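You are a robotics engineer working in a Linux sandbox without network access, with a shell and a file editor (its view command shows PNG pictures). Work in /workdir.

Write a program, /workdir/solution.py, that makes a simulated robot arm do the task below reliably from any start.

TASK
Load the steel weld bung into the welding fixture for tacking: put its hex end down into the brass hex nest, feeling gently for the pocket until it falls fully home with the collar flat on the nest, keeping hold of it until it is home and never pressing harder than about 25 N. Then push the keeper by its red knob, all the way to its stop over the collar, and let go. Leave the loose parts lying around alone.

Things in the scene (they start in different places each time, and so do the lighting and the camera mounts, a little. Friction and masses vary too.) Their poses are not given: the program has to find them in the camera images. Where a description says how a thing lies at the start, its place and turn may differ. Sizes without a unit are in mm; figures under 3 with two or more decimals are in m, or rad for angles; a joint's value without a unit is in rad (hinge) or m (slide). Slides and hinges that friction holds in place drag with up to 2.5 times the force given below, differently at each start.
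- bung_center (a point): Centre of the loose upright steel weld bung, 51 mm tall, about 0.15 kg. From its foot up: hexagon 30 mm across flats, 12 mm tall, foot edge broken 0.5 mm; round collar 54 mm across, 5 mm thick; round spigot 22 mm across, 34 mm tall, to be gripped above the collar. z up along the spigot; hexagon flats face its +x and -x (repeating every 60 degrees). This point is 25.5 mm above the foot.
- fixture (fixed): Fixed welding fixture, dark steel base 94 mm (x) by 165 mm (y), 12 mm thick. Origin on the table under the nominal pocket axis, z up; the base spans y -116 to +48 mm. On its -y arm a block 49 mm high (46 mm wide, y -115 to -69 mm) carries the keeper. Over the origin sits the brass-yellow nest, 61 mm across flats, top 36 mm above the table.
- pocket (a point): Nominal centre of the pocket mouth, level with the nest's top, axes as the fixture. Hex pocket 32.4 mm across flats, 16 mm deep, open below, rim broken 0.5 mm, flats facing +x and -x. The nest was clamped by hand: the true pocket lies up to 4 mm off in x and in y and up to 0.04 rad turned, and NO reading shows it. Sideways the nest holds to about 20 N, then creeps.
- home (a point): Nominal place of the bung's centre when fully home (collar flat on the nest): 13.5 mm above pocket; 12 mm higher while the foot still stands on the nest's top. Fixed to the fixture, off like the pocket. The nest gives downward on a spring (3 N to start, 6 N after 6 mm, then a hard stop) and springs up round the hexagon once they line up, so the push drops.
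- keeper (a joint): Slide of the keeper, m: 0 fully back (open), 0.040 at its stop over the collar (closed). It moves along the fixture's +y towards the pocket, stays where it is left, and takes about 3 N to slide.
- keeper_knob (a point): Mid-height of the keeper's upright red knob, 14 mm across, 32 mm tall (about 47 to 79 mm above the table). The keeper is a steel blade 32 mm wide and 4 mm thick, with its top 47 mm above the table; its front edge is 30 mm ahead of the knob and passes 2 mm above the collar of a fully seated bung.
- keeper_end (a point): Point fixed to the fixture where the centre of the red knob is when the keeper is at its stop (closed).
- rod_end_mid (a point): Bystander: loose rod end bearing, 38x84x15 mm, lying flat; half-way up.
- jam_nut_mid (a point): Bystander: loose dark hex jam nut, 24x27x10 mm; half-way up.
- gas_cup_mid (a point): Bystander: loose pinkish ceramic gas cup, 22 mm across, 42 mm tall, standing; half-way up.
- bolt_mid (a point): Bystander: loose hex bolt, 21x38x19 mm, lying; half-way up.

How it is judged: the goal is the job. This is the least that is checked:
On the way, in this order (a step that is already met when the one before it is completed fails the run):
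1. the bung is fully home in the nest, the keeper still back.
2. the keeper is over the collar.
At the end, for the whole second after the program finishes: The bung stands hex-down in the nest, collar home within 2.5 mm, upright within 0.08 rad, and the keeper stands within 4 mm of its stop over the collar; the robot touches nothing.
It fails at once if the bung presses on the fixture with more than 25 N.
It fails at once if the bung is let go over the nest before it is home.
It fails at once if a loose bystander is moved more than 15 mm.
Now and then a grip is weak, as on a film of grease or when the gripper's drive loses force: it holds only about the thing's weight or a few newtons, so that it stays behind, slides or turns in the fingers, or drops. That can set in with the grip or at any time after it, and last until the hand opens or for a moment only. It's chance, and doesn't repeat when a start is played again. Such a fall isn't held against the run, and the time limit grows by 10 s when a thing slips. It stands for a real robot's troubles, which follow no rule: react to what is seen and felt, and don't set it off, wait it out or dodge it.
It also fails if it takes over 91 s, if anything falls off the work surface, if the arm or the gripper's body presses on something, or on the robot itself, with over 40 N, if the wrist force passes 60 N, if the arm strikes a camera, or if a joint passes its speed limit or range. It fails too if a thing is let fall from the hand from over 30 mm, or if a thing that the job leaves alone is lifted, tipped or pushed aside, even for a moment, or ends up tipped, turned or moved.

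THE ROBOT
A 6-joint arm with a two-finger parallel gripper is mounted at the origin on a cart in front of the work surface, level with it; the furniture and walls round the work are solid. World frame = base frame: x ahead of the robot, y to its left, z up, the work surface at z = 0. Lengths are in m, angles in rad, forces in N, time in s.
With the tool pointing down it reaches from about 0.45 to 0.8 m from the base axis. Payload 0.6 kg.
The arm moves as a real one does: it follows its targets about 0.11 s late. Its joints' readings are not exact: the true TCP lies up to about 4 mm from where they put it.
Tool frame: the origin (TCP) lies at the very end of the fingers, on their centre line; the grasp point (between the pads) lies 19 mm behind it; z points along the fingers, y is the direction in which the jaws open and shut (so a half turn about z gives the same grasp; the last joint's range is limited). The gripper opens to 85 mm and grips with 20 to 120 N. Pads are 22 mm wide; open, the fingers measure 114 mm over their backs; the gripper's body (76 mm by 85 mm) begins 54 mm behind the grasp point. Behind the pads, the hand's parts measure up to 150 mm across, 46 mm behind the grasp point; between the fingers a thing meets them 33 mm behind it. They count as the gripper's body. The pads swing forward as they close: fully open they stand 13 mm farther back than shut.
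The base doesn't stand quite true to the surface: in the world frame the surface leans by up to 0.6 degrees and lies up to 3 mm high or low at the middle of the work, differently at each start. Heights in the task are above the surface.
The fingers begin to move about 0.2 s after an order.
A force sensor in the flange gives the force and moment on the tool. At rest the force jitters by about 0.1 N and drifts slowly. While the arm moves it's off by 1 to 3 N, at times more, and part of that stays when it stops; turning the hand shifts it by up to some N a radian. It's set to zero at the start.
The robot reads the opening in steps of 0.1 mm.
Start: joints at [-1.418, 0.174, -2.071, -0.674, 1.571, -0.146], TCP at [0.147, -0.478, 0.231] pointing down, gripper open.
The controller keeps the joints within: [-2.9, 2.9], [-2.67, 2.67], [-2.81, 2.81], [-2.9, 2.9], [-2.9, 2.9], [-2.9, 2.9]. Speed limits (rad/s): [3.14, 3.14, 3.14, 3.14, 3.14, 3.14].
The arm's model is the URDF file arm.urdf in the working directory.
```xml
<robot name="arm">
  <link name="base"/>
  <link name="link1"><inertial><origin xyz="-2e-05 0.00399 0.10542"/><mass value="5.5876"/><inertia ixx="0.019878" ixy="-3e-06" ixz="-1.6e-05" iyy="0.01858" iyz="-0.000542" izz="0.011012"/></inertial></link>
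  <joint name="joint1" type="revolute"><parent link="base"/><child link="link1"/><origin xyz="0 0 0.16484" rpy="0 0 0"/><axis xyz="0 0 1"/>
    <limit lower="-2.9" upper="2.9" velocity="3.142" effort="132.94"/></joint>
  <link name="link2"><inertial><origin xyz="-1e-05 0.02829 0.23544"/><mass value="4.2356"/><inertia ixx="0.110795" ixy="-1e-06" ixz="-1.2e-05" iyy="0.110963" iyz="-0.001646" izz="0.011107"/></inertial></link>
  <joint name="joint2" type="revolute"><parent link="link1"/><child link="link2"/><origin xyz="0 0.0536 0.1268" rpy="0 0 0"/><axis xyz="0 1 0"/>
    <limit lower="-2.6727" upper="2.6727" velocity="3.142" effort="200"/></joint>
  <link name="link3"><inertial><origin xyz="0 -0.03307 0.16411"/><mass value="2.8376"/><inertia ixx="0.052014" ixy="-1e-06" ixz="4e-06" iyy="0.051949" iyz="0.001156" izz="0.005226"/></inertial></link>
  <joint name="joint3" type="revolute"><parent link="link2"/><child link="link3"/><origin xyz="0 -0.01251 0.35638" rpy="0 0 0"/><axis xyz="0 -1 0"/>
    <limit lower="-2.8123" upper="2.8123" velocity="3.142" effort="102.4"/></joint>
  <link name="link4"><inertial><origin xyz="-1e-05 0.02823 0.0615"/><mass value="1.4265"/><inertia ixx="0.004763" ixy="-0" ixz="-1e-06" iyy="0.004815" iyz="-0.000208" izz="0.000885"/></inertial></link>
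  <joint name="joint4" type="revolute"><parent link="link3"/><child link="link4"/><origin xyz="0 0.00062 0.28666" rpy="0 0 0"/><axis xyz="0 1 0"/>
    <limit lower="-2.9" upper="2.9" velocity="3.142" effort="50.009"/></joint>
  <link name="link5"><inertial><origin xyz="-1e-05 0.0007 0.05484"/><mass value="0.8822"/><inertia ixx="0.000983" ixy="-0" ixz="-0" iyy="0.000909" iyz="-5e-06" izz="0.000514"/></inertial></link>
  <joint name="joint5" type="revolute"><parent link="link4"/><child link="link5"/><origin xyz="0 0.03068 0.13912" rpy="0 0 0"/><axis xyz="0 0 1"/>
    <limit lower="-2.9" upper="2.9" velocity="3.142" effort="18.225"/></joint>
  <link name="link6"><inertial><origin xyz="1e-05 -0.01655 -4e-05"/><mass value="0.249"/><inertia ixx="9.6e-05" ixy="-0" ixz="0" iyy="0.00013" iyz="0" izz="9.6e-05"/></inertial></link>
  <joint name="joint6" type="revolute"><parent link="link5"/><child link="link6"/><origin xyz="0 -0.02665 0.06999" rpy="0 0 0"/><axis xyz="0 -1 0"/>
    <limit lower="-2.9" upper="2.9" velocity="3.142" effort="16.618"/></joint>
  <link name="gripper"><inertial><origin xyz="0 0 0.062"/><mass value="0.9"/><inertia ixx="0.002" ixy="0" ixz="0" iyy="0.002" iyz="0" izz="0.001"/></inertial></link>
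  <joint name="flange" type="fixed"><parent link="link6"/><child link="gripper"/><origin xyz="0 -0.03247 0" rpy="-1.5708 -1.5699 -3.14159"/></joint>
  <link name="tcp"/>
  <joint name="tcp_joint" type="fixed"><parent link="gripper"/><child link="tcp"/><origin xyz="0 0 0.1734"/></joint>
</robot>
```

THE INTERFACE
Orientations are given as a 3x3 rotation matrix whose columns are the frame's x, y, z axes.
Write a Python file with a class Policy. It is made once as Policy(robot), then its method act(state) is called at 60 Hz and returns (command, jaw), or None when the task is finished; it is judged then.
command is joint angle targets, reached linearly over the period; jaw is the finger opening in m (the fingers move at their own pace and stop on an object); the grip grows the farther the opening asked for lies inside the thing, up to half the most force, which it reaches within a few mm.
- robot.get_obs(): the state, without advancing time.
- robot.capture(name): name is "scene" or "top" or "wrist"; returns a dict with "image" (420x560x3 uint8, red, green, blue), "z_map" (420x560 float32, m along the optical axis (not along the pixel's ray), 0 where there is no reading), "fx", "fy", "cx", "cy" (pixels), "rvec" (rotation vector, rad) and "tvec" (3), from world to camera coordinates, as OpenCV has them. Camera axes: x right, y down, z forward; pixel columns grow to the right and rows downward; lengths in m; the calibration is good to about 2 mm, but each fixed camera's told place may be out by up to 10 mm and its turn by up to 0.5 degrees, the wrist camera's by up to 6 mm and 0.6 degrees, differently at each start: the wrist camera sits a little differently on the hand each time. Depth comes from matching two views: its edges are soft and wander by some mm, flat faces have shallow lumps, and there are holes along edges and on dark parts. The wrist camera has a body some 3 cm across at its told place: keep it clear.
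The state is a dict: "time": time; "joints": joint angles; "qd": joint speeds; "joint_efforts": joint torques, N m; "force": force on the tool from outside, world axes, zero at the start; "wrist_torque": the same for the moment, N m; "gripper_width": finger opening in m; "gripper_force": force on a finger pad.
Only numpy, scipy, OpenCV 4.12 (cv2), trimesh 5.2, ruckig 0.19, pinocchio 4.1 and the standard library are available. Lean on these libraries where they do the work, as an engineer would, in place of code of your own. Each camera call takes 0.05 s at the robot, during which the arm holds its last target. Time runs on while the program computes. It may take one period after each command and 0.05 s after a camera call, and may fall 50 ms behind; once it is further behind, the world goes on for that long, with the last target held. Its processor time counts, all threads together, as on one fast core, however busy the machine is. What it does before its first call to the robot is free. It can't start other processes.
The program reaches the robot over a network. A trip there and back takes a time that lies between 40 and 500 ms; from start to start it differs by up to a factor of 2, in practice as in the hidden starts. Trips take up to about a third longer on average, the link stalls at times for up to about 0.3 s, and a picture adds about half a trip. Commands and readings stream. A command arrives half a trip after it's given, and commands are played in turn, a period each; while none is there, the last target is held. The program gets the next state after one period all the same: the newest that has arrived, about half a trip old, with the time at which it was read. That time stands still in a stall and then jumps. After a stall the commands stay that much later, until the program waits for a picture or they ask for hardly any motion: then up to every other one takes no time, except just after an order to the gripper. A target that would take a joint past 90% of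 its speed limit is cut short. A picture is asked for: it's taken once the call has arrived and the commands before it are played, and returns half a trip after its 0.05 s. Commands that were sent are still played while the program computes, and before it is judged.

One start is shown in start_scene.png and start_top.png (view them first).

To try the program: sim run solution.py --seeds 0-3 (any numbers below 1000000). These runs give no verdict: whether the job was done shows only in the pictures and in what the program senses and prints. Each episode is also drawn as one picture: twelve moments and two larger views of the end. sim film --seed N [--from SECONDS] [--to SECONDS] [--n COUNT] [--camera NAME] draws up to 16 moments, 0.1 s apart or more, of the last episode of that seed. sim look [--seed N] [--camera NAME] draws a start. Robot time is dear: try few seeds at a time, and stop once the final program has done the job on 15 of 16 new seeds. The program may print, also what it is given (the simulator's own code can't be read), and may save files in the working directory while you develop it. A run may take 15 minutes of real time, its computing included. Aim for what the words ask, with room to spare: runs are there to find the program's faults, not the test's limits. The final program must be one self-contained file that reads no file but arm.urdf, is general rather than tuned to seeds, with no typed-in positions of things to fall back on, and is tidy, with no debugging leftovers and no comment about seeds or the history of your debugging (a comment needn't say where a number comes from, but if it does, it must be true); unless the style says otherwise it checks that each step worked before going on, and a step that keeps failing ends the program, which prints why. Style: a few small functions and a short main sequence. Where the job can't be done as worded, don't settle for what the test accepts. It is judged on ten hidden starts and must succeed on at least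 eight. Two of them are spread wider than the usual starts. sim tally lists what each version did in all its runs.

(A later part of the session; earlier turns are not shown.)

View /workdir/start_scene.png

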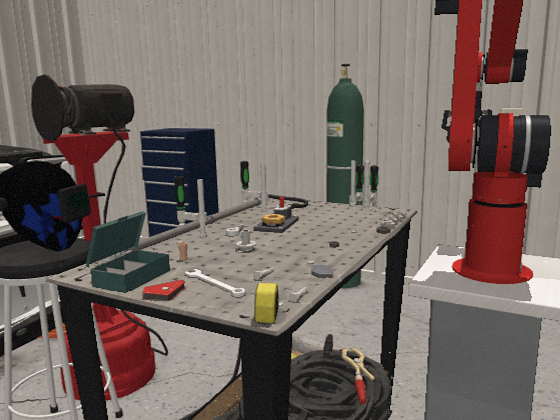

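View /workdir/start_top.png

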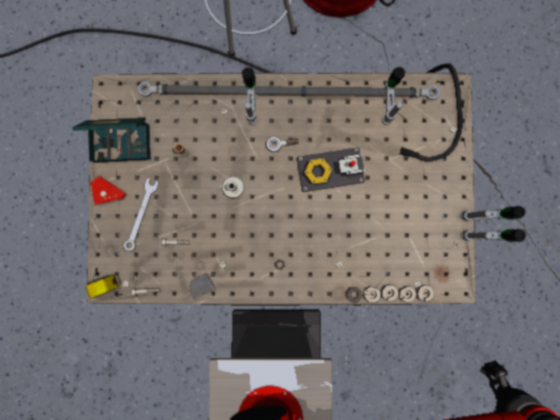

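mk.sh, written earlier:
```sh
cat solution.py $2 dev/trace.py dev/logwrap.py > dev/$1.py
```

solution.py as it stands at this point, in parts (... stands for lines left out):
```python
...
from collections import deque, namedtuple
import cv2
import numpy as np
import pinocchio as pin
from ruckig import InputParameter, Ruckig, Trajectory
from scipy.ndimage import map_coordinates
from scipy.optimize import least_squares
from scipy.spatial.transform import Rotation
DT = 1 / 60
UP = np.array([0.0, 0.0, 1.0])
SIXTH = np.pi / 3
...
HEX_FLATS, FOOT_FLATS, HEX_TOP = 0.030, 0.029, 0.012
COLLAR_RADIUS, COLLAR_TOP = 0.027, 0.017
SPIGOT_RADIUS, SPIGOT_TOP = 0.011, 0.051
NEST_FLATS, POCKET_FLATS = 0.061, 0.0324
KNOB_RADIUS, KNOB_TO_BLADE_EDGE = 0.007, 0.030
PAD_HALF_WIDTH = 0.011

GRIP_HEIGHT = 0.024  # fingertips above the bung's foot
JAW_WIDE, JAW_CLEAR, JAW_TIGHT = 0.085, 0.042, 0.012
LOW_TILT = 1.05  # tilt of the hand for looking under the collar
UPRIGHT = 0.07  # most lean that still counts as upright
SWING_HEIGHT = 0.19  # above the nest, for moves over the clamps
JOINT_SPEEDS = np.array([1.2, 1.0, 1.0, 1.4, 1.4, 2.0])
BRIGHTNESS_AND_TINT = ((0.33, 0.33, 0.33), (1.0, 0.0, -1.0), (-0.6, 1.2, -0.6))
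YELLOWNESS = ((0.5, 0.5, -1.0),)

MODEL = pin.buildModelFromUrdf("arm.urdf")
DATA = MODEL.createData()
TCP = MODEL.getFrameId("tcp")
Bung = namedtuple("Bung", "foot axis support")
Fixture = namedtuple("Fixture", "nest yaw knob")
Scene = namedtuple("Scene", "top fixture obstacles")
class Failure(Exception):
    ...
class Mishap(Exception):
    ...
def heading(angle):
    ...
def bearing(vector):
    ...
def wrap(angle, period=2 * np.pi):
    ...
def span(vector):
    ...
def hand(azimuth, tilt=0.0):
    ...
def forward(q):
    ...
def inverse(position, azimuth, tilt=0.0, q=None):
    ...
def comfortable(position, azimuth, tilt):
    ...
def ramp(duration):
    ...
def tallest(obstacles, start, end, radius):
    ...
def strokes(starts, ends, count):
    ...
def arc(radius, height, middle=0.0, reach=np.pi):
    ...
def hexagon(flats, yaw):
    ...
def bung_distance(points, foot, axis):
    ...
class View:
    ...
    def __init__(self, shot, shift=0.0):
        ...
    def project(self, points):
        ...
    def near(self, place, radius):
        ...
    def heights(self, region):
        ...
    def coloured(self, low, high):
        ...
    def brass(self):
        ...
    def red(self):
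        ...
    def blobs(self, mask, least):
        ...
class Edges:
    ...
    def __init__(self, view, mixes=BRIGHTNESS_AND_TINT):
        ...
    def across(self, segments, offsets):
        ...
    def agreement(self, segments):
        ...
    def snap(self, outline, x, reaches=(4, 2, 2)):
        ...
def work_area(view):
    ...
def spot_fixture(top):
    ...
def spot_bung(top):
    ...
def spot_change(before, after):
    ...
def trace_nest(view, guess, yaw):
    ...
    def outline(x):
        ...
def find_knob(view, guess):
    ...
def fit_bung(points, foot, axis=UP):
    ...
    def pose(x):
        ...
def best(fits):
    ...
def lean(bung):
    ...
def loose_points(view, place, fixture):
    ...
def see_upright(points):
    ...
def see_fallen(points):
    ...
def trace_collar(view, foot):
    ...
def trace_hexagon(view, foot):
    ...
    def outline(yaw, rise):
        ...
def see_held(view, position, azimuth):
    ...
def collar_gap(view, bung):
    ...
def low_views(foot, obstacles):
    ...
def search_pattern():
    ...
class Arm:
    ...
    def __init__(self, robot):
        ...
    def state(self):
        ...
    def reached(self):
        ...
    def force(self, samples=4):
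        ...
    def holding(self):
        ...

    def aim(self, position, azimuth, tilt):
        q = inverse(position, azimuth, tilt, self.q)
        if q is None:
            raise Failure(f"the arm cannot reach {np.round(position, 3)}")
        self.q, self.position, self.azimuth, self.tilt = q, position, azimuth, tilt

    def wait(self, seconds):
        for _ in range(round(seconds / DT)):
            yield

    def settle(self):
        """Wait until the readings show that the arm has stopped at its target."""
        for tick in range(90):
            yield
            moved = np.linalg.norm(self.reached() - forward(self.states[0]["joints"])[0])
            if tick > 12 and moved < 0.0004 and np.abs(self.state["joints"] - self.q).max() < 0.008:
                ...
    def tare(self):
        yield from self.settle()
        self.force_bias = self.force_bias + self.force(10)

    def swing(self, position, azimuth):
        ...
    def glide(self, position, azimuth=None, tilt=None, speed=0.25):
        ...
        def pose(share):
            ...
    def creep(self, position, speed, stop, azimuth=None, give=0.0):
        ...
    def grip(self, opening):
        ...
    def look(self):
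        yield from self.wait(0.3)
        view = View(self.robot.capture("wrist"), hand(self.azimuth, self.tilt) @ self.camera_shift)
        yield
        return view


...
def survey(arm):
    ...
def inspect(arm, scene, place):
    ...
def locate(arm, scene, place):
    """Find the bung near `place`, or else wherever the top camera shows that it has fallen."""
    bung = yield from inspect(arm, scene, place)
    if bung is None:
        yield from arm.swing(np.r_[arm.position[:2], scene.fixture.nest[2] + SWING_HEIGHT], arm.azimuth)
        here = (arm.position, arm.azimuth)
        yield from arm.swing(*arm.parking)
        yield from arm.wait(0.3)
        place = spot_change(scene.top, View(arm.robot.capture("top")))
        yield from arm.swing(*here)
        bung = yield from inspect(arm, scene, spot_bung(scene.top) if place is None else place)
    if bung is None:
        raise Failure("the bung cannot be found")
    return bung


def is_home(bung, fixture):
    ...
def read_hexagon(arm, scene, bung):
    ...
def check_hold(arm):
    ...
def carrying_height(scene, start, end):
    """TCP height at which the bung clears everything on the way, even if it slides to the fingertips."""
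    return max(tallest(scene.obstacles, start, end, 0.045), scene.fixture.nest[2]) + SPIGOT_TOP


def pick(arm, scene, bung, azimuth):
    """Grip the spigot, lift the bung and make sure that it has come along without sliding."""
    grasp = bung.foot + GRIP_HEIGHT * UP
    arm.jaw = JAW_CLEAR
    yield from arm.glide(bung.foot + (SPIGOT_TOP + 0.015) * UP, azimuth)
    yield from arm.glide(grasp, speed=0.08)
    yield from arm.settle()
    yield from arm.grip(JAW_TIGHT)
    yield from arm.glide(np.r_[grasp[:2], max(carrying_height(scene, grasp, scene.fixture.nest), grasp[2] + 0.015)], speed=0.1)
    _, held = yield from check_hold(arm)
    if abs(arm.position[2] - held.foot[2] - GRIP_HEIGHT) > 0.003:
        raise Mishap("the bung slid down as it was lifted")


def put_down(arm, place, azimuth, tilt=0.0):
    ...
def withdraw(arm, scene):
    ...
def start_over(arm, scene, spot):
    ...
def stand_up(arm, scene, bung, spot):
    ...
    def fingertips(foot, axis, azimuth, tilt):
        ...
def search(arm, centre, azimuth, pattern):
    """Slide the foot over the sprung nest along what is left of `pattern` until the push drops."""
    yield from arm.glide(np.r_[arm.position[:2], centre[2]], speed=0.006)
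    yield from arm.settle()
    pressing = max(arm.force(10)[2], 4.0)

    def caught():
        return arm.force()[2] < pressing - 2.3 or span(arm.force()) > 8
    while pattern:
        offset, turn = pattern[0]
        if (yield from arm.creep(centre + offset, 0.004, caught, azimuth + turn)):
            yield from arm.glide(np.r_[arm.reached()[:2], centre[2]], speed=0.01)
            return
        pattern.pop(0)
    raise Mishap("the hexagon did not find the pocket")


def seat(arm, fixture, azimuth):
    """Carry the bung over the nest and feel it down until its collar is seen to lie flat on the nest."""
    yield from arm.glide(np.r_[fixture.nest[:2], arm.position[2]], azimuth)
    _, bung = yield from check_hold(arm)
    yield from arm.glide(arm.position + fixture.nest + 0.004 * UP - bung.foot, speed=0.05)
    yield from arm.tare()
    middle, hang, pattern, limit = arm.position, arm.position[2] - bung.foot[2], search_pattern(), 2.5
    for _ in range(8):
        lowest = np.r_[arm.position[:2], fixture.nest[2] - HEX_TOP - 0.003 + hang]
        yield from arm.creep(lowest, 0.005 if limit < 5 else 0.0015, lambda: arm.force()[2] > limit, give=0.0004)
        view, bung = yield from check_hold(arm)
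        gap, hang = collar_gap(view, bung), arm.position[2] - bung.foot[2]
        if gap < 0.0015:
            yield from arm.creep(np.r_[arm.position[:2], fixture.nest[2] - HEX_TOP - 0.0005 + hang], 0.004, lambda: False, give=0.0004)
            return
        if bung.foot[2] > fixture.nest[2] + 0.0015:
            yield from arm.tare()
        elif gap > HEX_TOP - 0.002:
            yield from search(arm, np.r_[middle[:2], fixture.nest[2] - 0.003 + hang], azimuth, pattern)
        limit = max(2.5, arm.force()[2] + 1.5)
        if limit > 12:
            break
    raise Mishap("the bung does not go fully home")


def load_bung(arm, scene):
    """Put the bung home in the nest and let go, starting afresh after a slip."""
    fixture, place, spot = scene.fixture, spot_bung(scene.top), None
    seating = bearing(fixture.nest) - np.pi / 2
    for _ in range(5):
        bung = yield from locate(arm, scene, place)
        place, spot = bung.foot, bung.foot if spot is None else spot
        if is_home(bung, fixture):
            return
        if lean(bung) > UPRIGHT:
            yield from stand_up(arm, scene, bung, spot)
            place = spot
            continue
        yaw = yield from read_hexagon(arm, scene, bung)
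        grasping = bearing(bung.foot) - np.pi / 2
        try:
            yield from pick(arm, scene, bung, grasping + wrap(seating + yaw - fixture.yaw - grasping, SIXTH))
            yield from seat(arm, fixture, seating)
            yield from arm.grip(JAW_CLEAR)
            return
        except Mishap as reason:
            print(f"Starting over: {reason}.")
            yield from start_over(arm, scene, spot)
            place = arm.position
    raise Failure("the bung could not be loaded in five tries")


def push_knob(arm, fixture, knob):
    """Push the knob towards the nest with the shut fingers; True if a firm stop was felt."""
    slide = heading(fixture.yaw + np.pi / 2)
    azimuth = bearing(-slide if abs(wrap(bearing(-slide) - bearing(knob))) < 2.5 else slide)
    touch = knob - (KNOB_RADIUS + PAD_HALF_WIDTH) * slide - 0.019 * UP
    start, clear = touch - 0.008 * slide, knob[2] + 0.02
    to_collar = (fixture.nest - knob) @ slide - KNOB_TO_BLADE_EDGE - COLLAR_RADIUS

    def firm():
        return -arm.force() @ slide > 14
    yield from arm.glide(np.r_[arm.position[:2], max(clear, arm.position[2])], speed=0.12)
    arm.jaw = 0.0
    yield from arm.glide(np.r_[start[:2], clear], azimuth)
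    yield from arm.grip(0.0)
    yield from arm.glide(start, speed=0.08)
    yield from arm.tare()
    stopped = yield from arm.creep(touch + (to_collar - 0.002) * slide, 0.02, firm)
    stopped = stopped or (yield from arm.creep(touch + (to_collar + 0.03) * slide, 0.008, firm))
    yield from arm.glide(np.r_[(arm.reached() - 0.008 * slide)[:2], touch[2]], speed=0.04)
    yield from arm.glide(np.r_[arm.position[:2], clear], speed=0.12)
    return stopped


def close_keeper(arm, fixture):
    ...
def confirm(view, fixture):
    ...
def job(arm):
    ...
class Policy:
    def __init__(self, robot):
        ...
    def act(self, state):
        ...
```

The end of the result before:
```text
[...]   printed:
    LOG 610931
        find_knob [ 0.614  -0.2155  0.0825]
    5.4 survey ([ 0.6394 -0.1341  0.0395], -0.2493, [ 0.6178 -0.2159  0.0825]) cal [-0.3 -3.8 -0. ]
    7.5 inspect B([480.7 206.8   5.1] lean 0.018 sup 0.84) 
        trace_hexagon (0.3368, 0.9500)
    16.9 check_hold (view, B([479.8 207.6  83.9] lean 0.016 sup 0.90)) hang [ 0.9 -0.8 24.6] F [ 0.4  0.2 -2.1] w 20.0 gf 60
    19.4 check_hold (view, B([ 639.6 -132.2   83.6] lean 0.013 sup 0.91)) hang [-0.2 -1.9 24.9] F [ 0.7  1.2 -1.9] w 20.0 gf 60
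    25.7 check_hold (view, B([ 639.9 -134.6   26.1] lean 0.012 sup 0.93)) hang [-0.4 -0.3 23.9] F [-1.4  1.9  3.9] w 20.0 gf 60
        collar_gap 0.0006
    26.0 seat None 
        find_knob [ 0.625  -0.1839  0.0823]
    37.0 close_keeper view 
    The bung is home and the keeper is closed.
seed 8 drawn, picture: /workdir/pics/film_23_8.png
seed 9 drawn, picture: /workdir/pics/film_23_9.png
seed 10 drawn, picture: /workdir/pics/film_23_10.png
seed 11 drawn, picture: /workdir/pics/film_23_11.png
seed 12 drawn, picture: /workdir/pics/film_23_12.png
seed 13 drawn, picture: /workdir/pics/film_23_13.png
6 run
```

```bash
cd /workdir; python dev/show.py 613245 12 21; cp pics/plot.png pics/plotA.png;  python dev/show.py 321220 19 37; python dev/hex.py 128092 613245 540644
```

View /workdir/pics/plotA.png

View /workdir/pics/plot.png

View /workdir/pics/z.png

```text
128092 10.3 yaw 12.3 q 0.65 sup 0.90 rough 12.0
128092 16.6 yaw 5.9 q 0.88 sup 0.91 rough 6.0
613245 10.1 yaw 34.2 q 0.97 sup 0.89 rough 36.0
613245 22.0 yaw 36.0 q 0.97 sup 0.89 rough 34.0
540644 10.2 yaw 44.7 q 0.90 sup 0.90 rough 44.0
```

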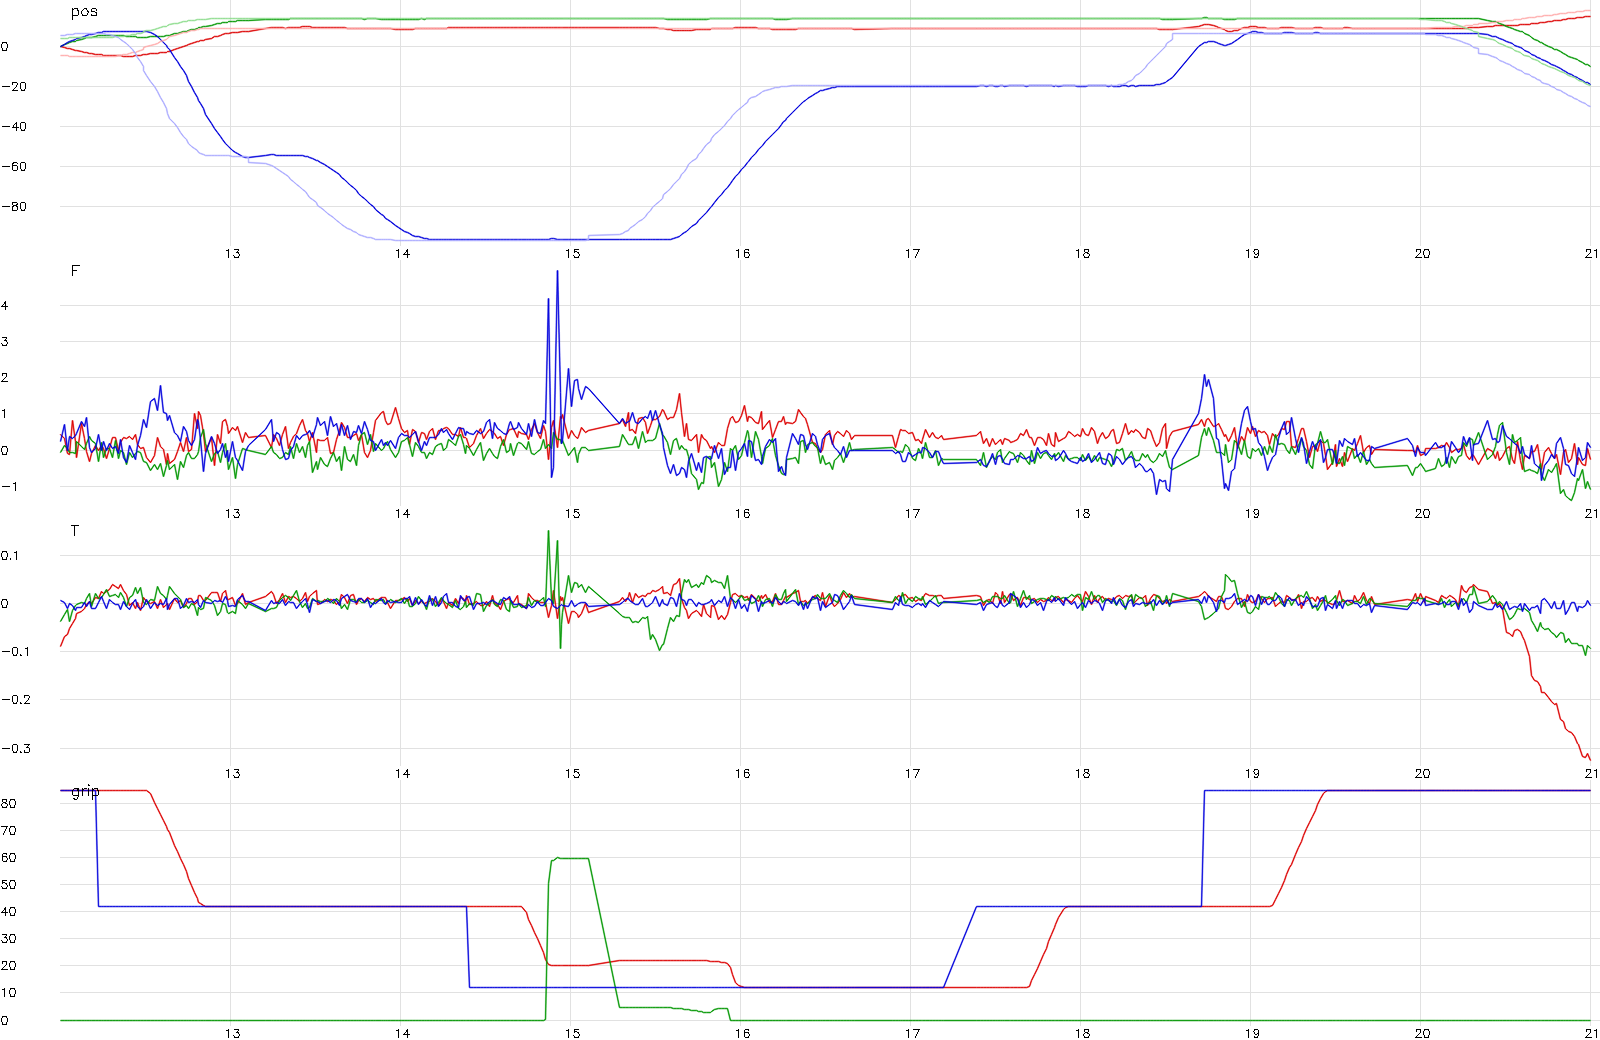

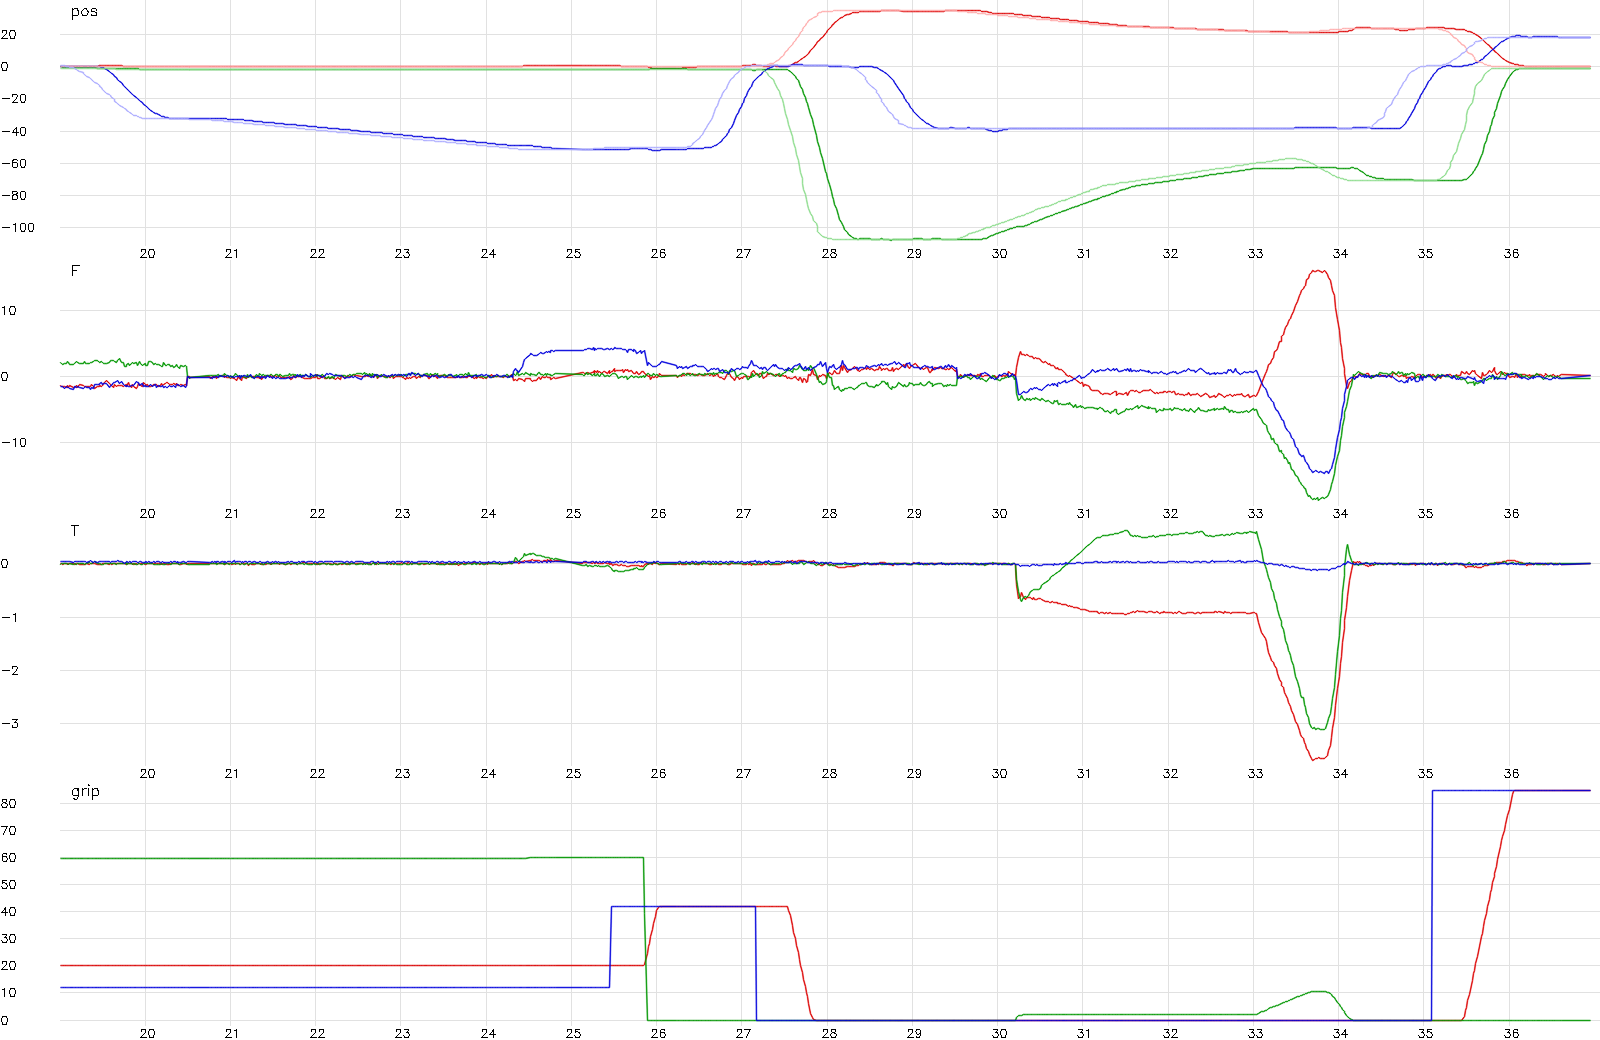

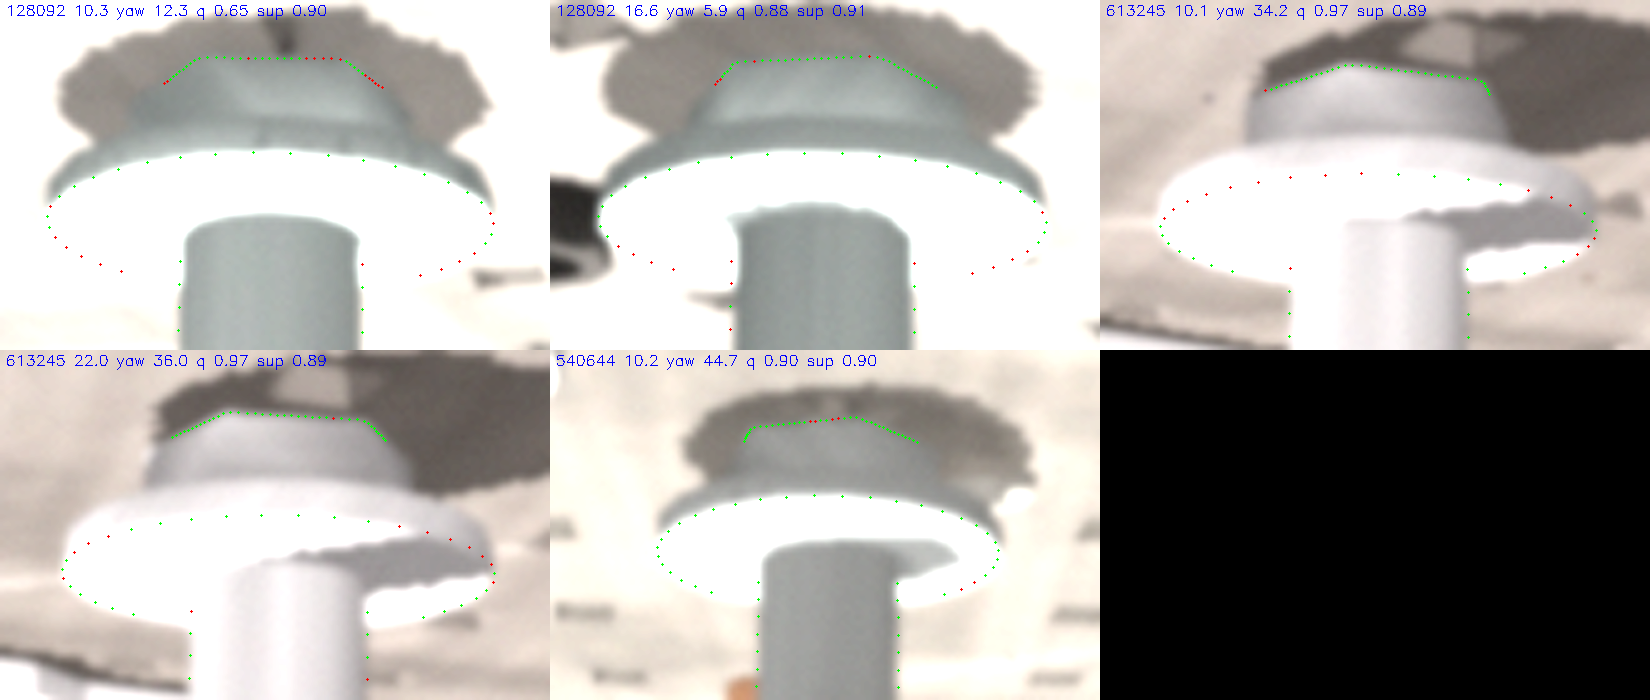

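```bash
cd /workdir; python - <<'E'
s=open('solution.py').read()
def rep(a,b):
    global s
    assert s.count(a)==1,(a,s.count(a)); s=s.replace(a,b)
rep("return -arm.force() @ slide > 14","return np.linalg.norm(arm.force()) > 16")
rep("* slide, 0.008, firm))","* slide, 0.006, firm))")
rep("""        yield from self.wait(0.3)
        view = View""","""        yield from self.settle()
        view = View""")
rep("""    def wait(self, seconds):
        for _ in range(round(seconds / DT)):
            yield

""","")
rep("yield from arm.wait(0.3)","yield from arm.settle()")
rep("tallest(scene.obstacles, start, end, 0.045), scene.fixture.nest[2]) + SPIGOT_TOP","tallest(scene.obstacles, start, end, 0.038), scene.fixture.nest[2]) + SPIGOT_TOP")
rep("""> 0.003:
        raise Mishap("the bung slid down as it was lifted")""","""> 0.003 or arm.state["gripper_force"] < 20:
        raise Mishap("the grip is weak")""")
a=s.index('def seat('); b=s.index('def load_bung')
s=s[:a]+'''def seat(arm, fixture, azimuth):
    """Carry the bung over the nest and feel it down until its collar is seen to lie flat on the nest."""
    yield from arm.glide(np.r_[fixture.nest[:2], arm.position[2]], azimuth, speed=0.2)
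    _, bung = yield from check_hold(arm)
    yield from arm.tare()
    on_nest, pattern, limit = arm.position + fixture.nest - bung.foot, search_pattern(), 2.5

    def touched():
        return arm.force()[2] > limit or not arm.holding()
    yield from arm.creep(on_nest + 0.005 * UP, 0.015, touched)
    for _ in range(8):
        lowest = np.r_[arm.position[:2], on_nest[2] - HEX_TOP - 0.003]
        yield from arm.creep(lowest, 0.005 if limit < 5 else 0.0015, touched, give=GIVE)
        view, bung = yield from check_hold(arm)
        gap, on_nest[2] = collar_gap(view, bung), arm.position[2] + fixture.nest[2] - bung.foot[2]
        if gap < 0.0015:
            yield from arm.creep(np.r_[arm.position[:2], on_nest[2] - HEX_TOP - 0.0005], 0.004, lambda: False, give=GIVE)
            return
        if bung.foot[2] > fixture.nest[2] + 0.0015:
            yield from arm.tare()
        elif gap > HEX_TOP - 0.002:
            yield from search(arm, on_nest - 0.003 * UP, azimuth, pattern)
        limit = max(2.5, arm.force()[2] + 1.5)
        if limit > 12:
            break
    raise Mishap("the bung does not go fully home")


'''+s[b:]
rep("SWING_HEIGHT = 0.19","GIVE = 0.0004  # m/s per N: how the hand yields to the pocket's walls\nSWING_HEIGHT = 0.19")
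open('solution.py','w').write(s)

open('dev/f_off.py','w').write('''
_seat0=seat
def seat(arm,f,az):
    return (yield from _seat0(arm,f._replace(nest=f.nest+[.004,-.004,0]),az))
''')
open('dev/f_yaw.py','w').write('''
_th=trace_hexagon
def trace_hexagon(v,f):
    y,q=_th(v,f); return y+.42,q
''')
drop='''
_P0=Policy
class Policy(_P0):
    n=0; armed=False
    def act(s,st):
        o=super().act(st); a=s.arm
        if o is None: return o
        if s.n==0 and a.jaw==JAW_TIGHT and 'F' in _G and (%s): s.n=1; print('DROP',st['time'])
        if 0<s.n<%d: s.n+=1; return o[0],%f
        return o
_G={}
_seat0=seat
def seat(arm,f,az):
    _G['F']=f
    return (yield from _seat0(arm,f,az))
'''
open('dev/f_mid.py','w').write(drop%("span(a.position-_G['F'].nest)<.17",20,.026))
open('dev/f_edge.py','w').write(drop%("span(a.position-_G['F'].nest)<.065",20,.026))
open('dev/f_nest.py','w').write(drop%("span(a.position-_G['F'].nest)<.004 and a.position[2]<_G['F'].nest[2]+.048",20,.026))
E
for n in off yaw mid edge; do sh dev/mk.sh t_$n dev/f_$n.py; done
sim run dev/t_off.py --seeds 14; sim run dev/t_yaw.py --seeds 15;  sim run dev/t_mid.py --seeds 16; sim run dev/t_edge.py --seeds 17
```

```text
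seed 14: ran (78.08 s, 0.33 s of it while the program computed)
  peaks (forces smoothed over 0.04 s; joint_speed as a share of its limit): {'wrist_N': 23.68, 'joint_speed': 0.64}
  printed:
    LOG 684027
        find_knob [ 0.523  -0.1543  0.0812]
    5.7 survey ([ 0.4933 -0.0757  0.038 ], 0.3840, [ 0.5239 -0.1572  0.0812]) cal [ 2.7 -1.3 -0. ]
    8.0 inspect B([642.9 109.5   2.3] lean 0.008 sup 0.82) 
        trace_hexagon (0.7958, 0.9250)
    Starting over: the bung is no longer in the fingers.
    22.4 start_over None 
    23.3 inspect B([642.  109.6   2.2] lean 0.005 sup 0.83) 
        trace_hexagon (0.8022, 0.9750)
    35.8 check_hold (view, B([641.4 109.4  77.7] lean 0.006 sup 0.91)) hang [ 0.6  0.2 24.6] F [ 0.1 -0.1 -1.4] w 20.0 gf 60
    38.2 check_hold (view, B([496.9 -79.5  78.5] lean 0.002 sup 0.91)) hang [ 0.4 -0.2 23.8] F [ 0.2  0.4 -1.5] w 20.0 gf 60
    42.7 check_hold (view, B([497.9 -80.   36.5] lean 0.007 sup 0.91)) hang [-0.2  0.1 23.9] F [ 0.4 -0.3  4.3] w 20.0 gf 61
        collar_gap 0.0119
    61.9 search None 
    64.6 check_hold (view, B([494.1 -75.2  24.8] lean 0.008 sup 0.91)) hang [ 0.1  0.  23.8] F [ 0.2 -0.8  4.1] w 20.0 gf 61
        collar_gap 0.0003
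    64.9 seat None 
        find_knob [ 0.5108 -0.1214  0.0809]
    76.5 close_keeper view 
    The bung is home and the keeper is closed.
seed 14 drawn, picture: /workdir/pics/film_24_14.png
1 run
seed 15: ran (49.07 s, 0.3 s of it while the program computed)
  peaks (forces smoothed over 0.04 s; joint_speed as a share of its limit): {'wrist_N': 19.0, 'joint_speed': 0.64}
  printed:
    LOG 893207
        find_knob [ 0.4748 -0.2465  0.0777]
    5.7 survey ([ 0.5063 -0.1674  0.0362], -0.4315, [ 0.4694 -0.2454  0.0777]) cal [0.6 5.5 0. ]
    7.8 inspect B([472.4  61.8   1.8] lean 0.027 sup 0.83) 
        trace_hexagon (0.5017, 0.8500)
    19.5 check_hold (view, B([472.   61.5  74.2] lean 0.030 sup 0.88)) hang [ 0.4  0.3 24. ] F [-0.8  0.  -1.3] w 20.0 gf 61
    21.9 check_hold (view, B([ 506.1 -167.6   74.4] lean 0.028 sup 0.91)) hang [ 0.3  0.2 23.7] F [ 0.5 -0.3 -0.9] w 20.0 gf 60
    26.6 check_hold (view, B([ 506.8 -167.7   34.6] lean 0.028 sup 0.90)) hang [-0.2  0.6 23.3] F [0.6 0.  4. ] w 20.0 gf 61
        collar_gap 0.0122
    32.7 search None 
    34.8 check_hold (view, B([ 506.3 -167.2   25.2] lean 0.036 sup 0.92)) hang [ 0.2  0.2 23.6] F [0.2 0.6 3. ] w 20.0 gf 61
        collar_gap 0.0011
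    35.3 seat None 
        find_knob [ 0.4836 -0.2153  0.0783]
    47.6 close_keeper view 
    The bung is home and the keeper is closed.
seed 15 drawn, picture: /workdir/pics/film_25_15.png
1 run
seed 16: ran (62.1 s, 0.27 s of it while the program computed)
  peaks (forces smoothed over 0.04 s; joint_speed as a share of its limit): {'wrist_N': 18.99, 'joint_speed': 0.64}
  printed:
    LOG 798518
        find_knob [ 0.5699 -0.2538  0.086 ]
    5.5 survey ([ 0.577  -0.173   0.0434], -0.1758, [ 0.5684 -0.2571  0.086 ]) cal [3.6 0.4 0. ]
    7.3 inspect B([612.2  -2.8   6.7] lean 0.012 sup 0.82) 
        trace_hexagon (0.8810, 1.0000)
    16.8 check_hold (view, B([612.3  -2.9  83.6] lean 0.009 sup 0.90)) hang [-0.2  0.1 24.6] F [-1.4  0.2 -2.2] w 19.9 gf 60
    DROP 17.0083
    Starting over: the bung is no longer in the fingers.
    20.6 start_over None 
    21.3 inspect None 
        spot_change [ 0.6053 -0.0504  0.0224]
    26.9 inspect B([609.4 -31.    7. ] lean 0.011 sup 0.84) 
        trace_hexagon (0.9246, 0.9500)
    39.2 check_hold (view, B([608.9 -30.8  83.4] lean 0.011 sup 0.90)) hang [ 0.5 -0.2 24.8] F [-1.6  0.4 -2. ] w 19.9 gf 60
    41.1 check_hold (view, B([ 577.1 -172.5   83.9] lean 0.014 sup 0.91)) hang [-0.  -0.5 24.3] F [-1.1  0.4 -1.8] w 19.9 gf 60
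    48.5 check_hold (view, B([ 577.6 -173.8   29.6] lean 0.003 sup 0.93)) hang [-0.6  0.3 23.9] F [ 0.2 -0.3  4.5] w 19.9 gf 61
        collar_gap 0.0003
    48.9 seat None 
        find_knob [ 0.5732 -0.2236  0.0861]
    60.6 close_keeper view 
    The bung is home and the keeper is closed.
seed 16 drawn, picture: /workdir/pics/film_26_16.png
1 run
seed 17: ran (55.02 s, 0.21 s of it while the program computed)
  peaks (forces smoothed over 0.04 s; joint_speed as a share of its limit): {'wrist_N': 21.49, 'joint_speed': 0.64}
  printed:
    LOG 799834
        find_knob [ 0.5682 -0.3161  0.0823]
    5.3 survey ([ 0.5814 -0.2346  0.0406], -0.1542, [ 0.5692 -0.3129  0.0823]) cal [-3.4  0.2  0. ]
    8.3 inspect B([422.3 163.5   7.2] lean 0.016 sup 0.83) 
        trace_hexagon (0.7867, 0.8000)
    17.6 check_hold (view, B([422.7 163.7  82.3] lean 0.021 sup 0.89)) hang [-0.3 -0.2 24.5] F [-0.5 -0.1 -1.6] w 19.9 gf 60
    DROP 19.6917
    Starting over: the bung is no longer in the fingers.
    22.8 start_over None 
    23.6 inspect B([ 570.3 -211.7   41. ] lean 0.012 sup 0.85) 
        trace_hexagon (0.9367, 1.0000)
    32.6 check_hold (view, B([ 570.3 -211.    81.9] lean 0.017 sup 0.90)) hang [ 0.1 -0.7 24.9] F [ 1.  -0.  -1.4] w 20.1 gf 53
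    33.7 check_hold (view, B([ 581.8 -234.1   82.1] lean 0.015 sup 0.90)) hang [-0.3 -0.5 24.7] F [ 0.9 -0.  -0.9] w 20.1 gf 53
    41.0 check_hold (view, B([ 581.9 -234.8   27. ] lean 0.012 sup 0.92)) hang [-0.8 -0.3 24. ] F [0.  0.1 4.1] w 20.1 gf 53
        collar_gap 0.0004
    41.3 seat None 
        find_knob [ 0.5736 -0.279   0.0827]
    53.6 close_keeper view 
    Giving up: the bung is not home under the keeper.
seed 17 drawn, picture: /workdir/pics/film_27_17.png
1 run
```

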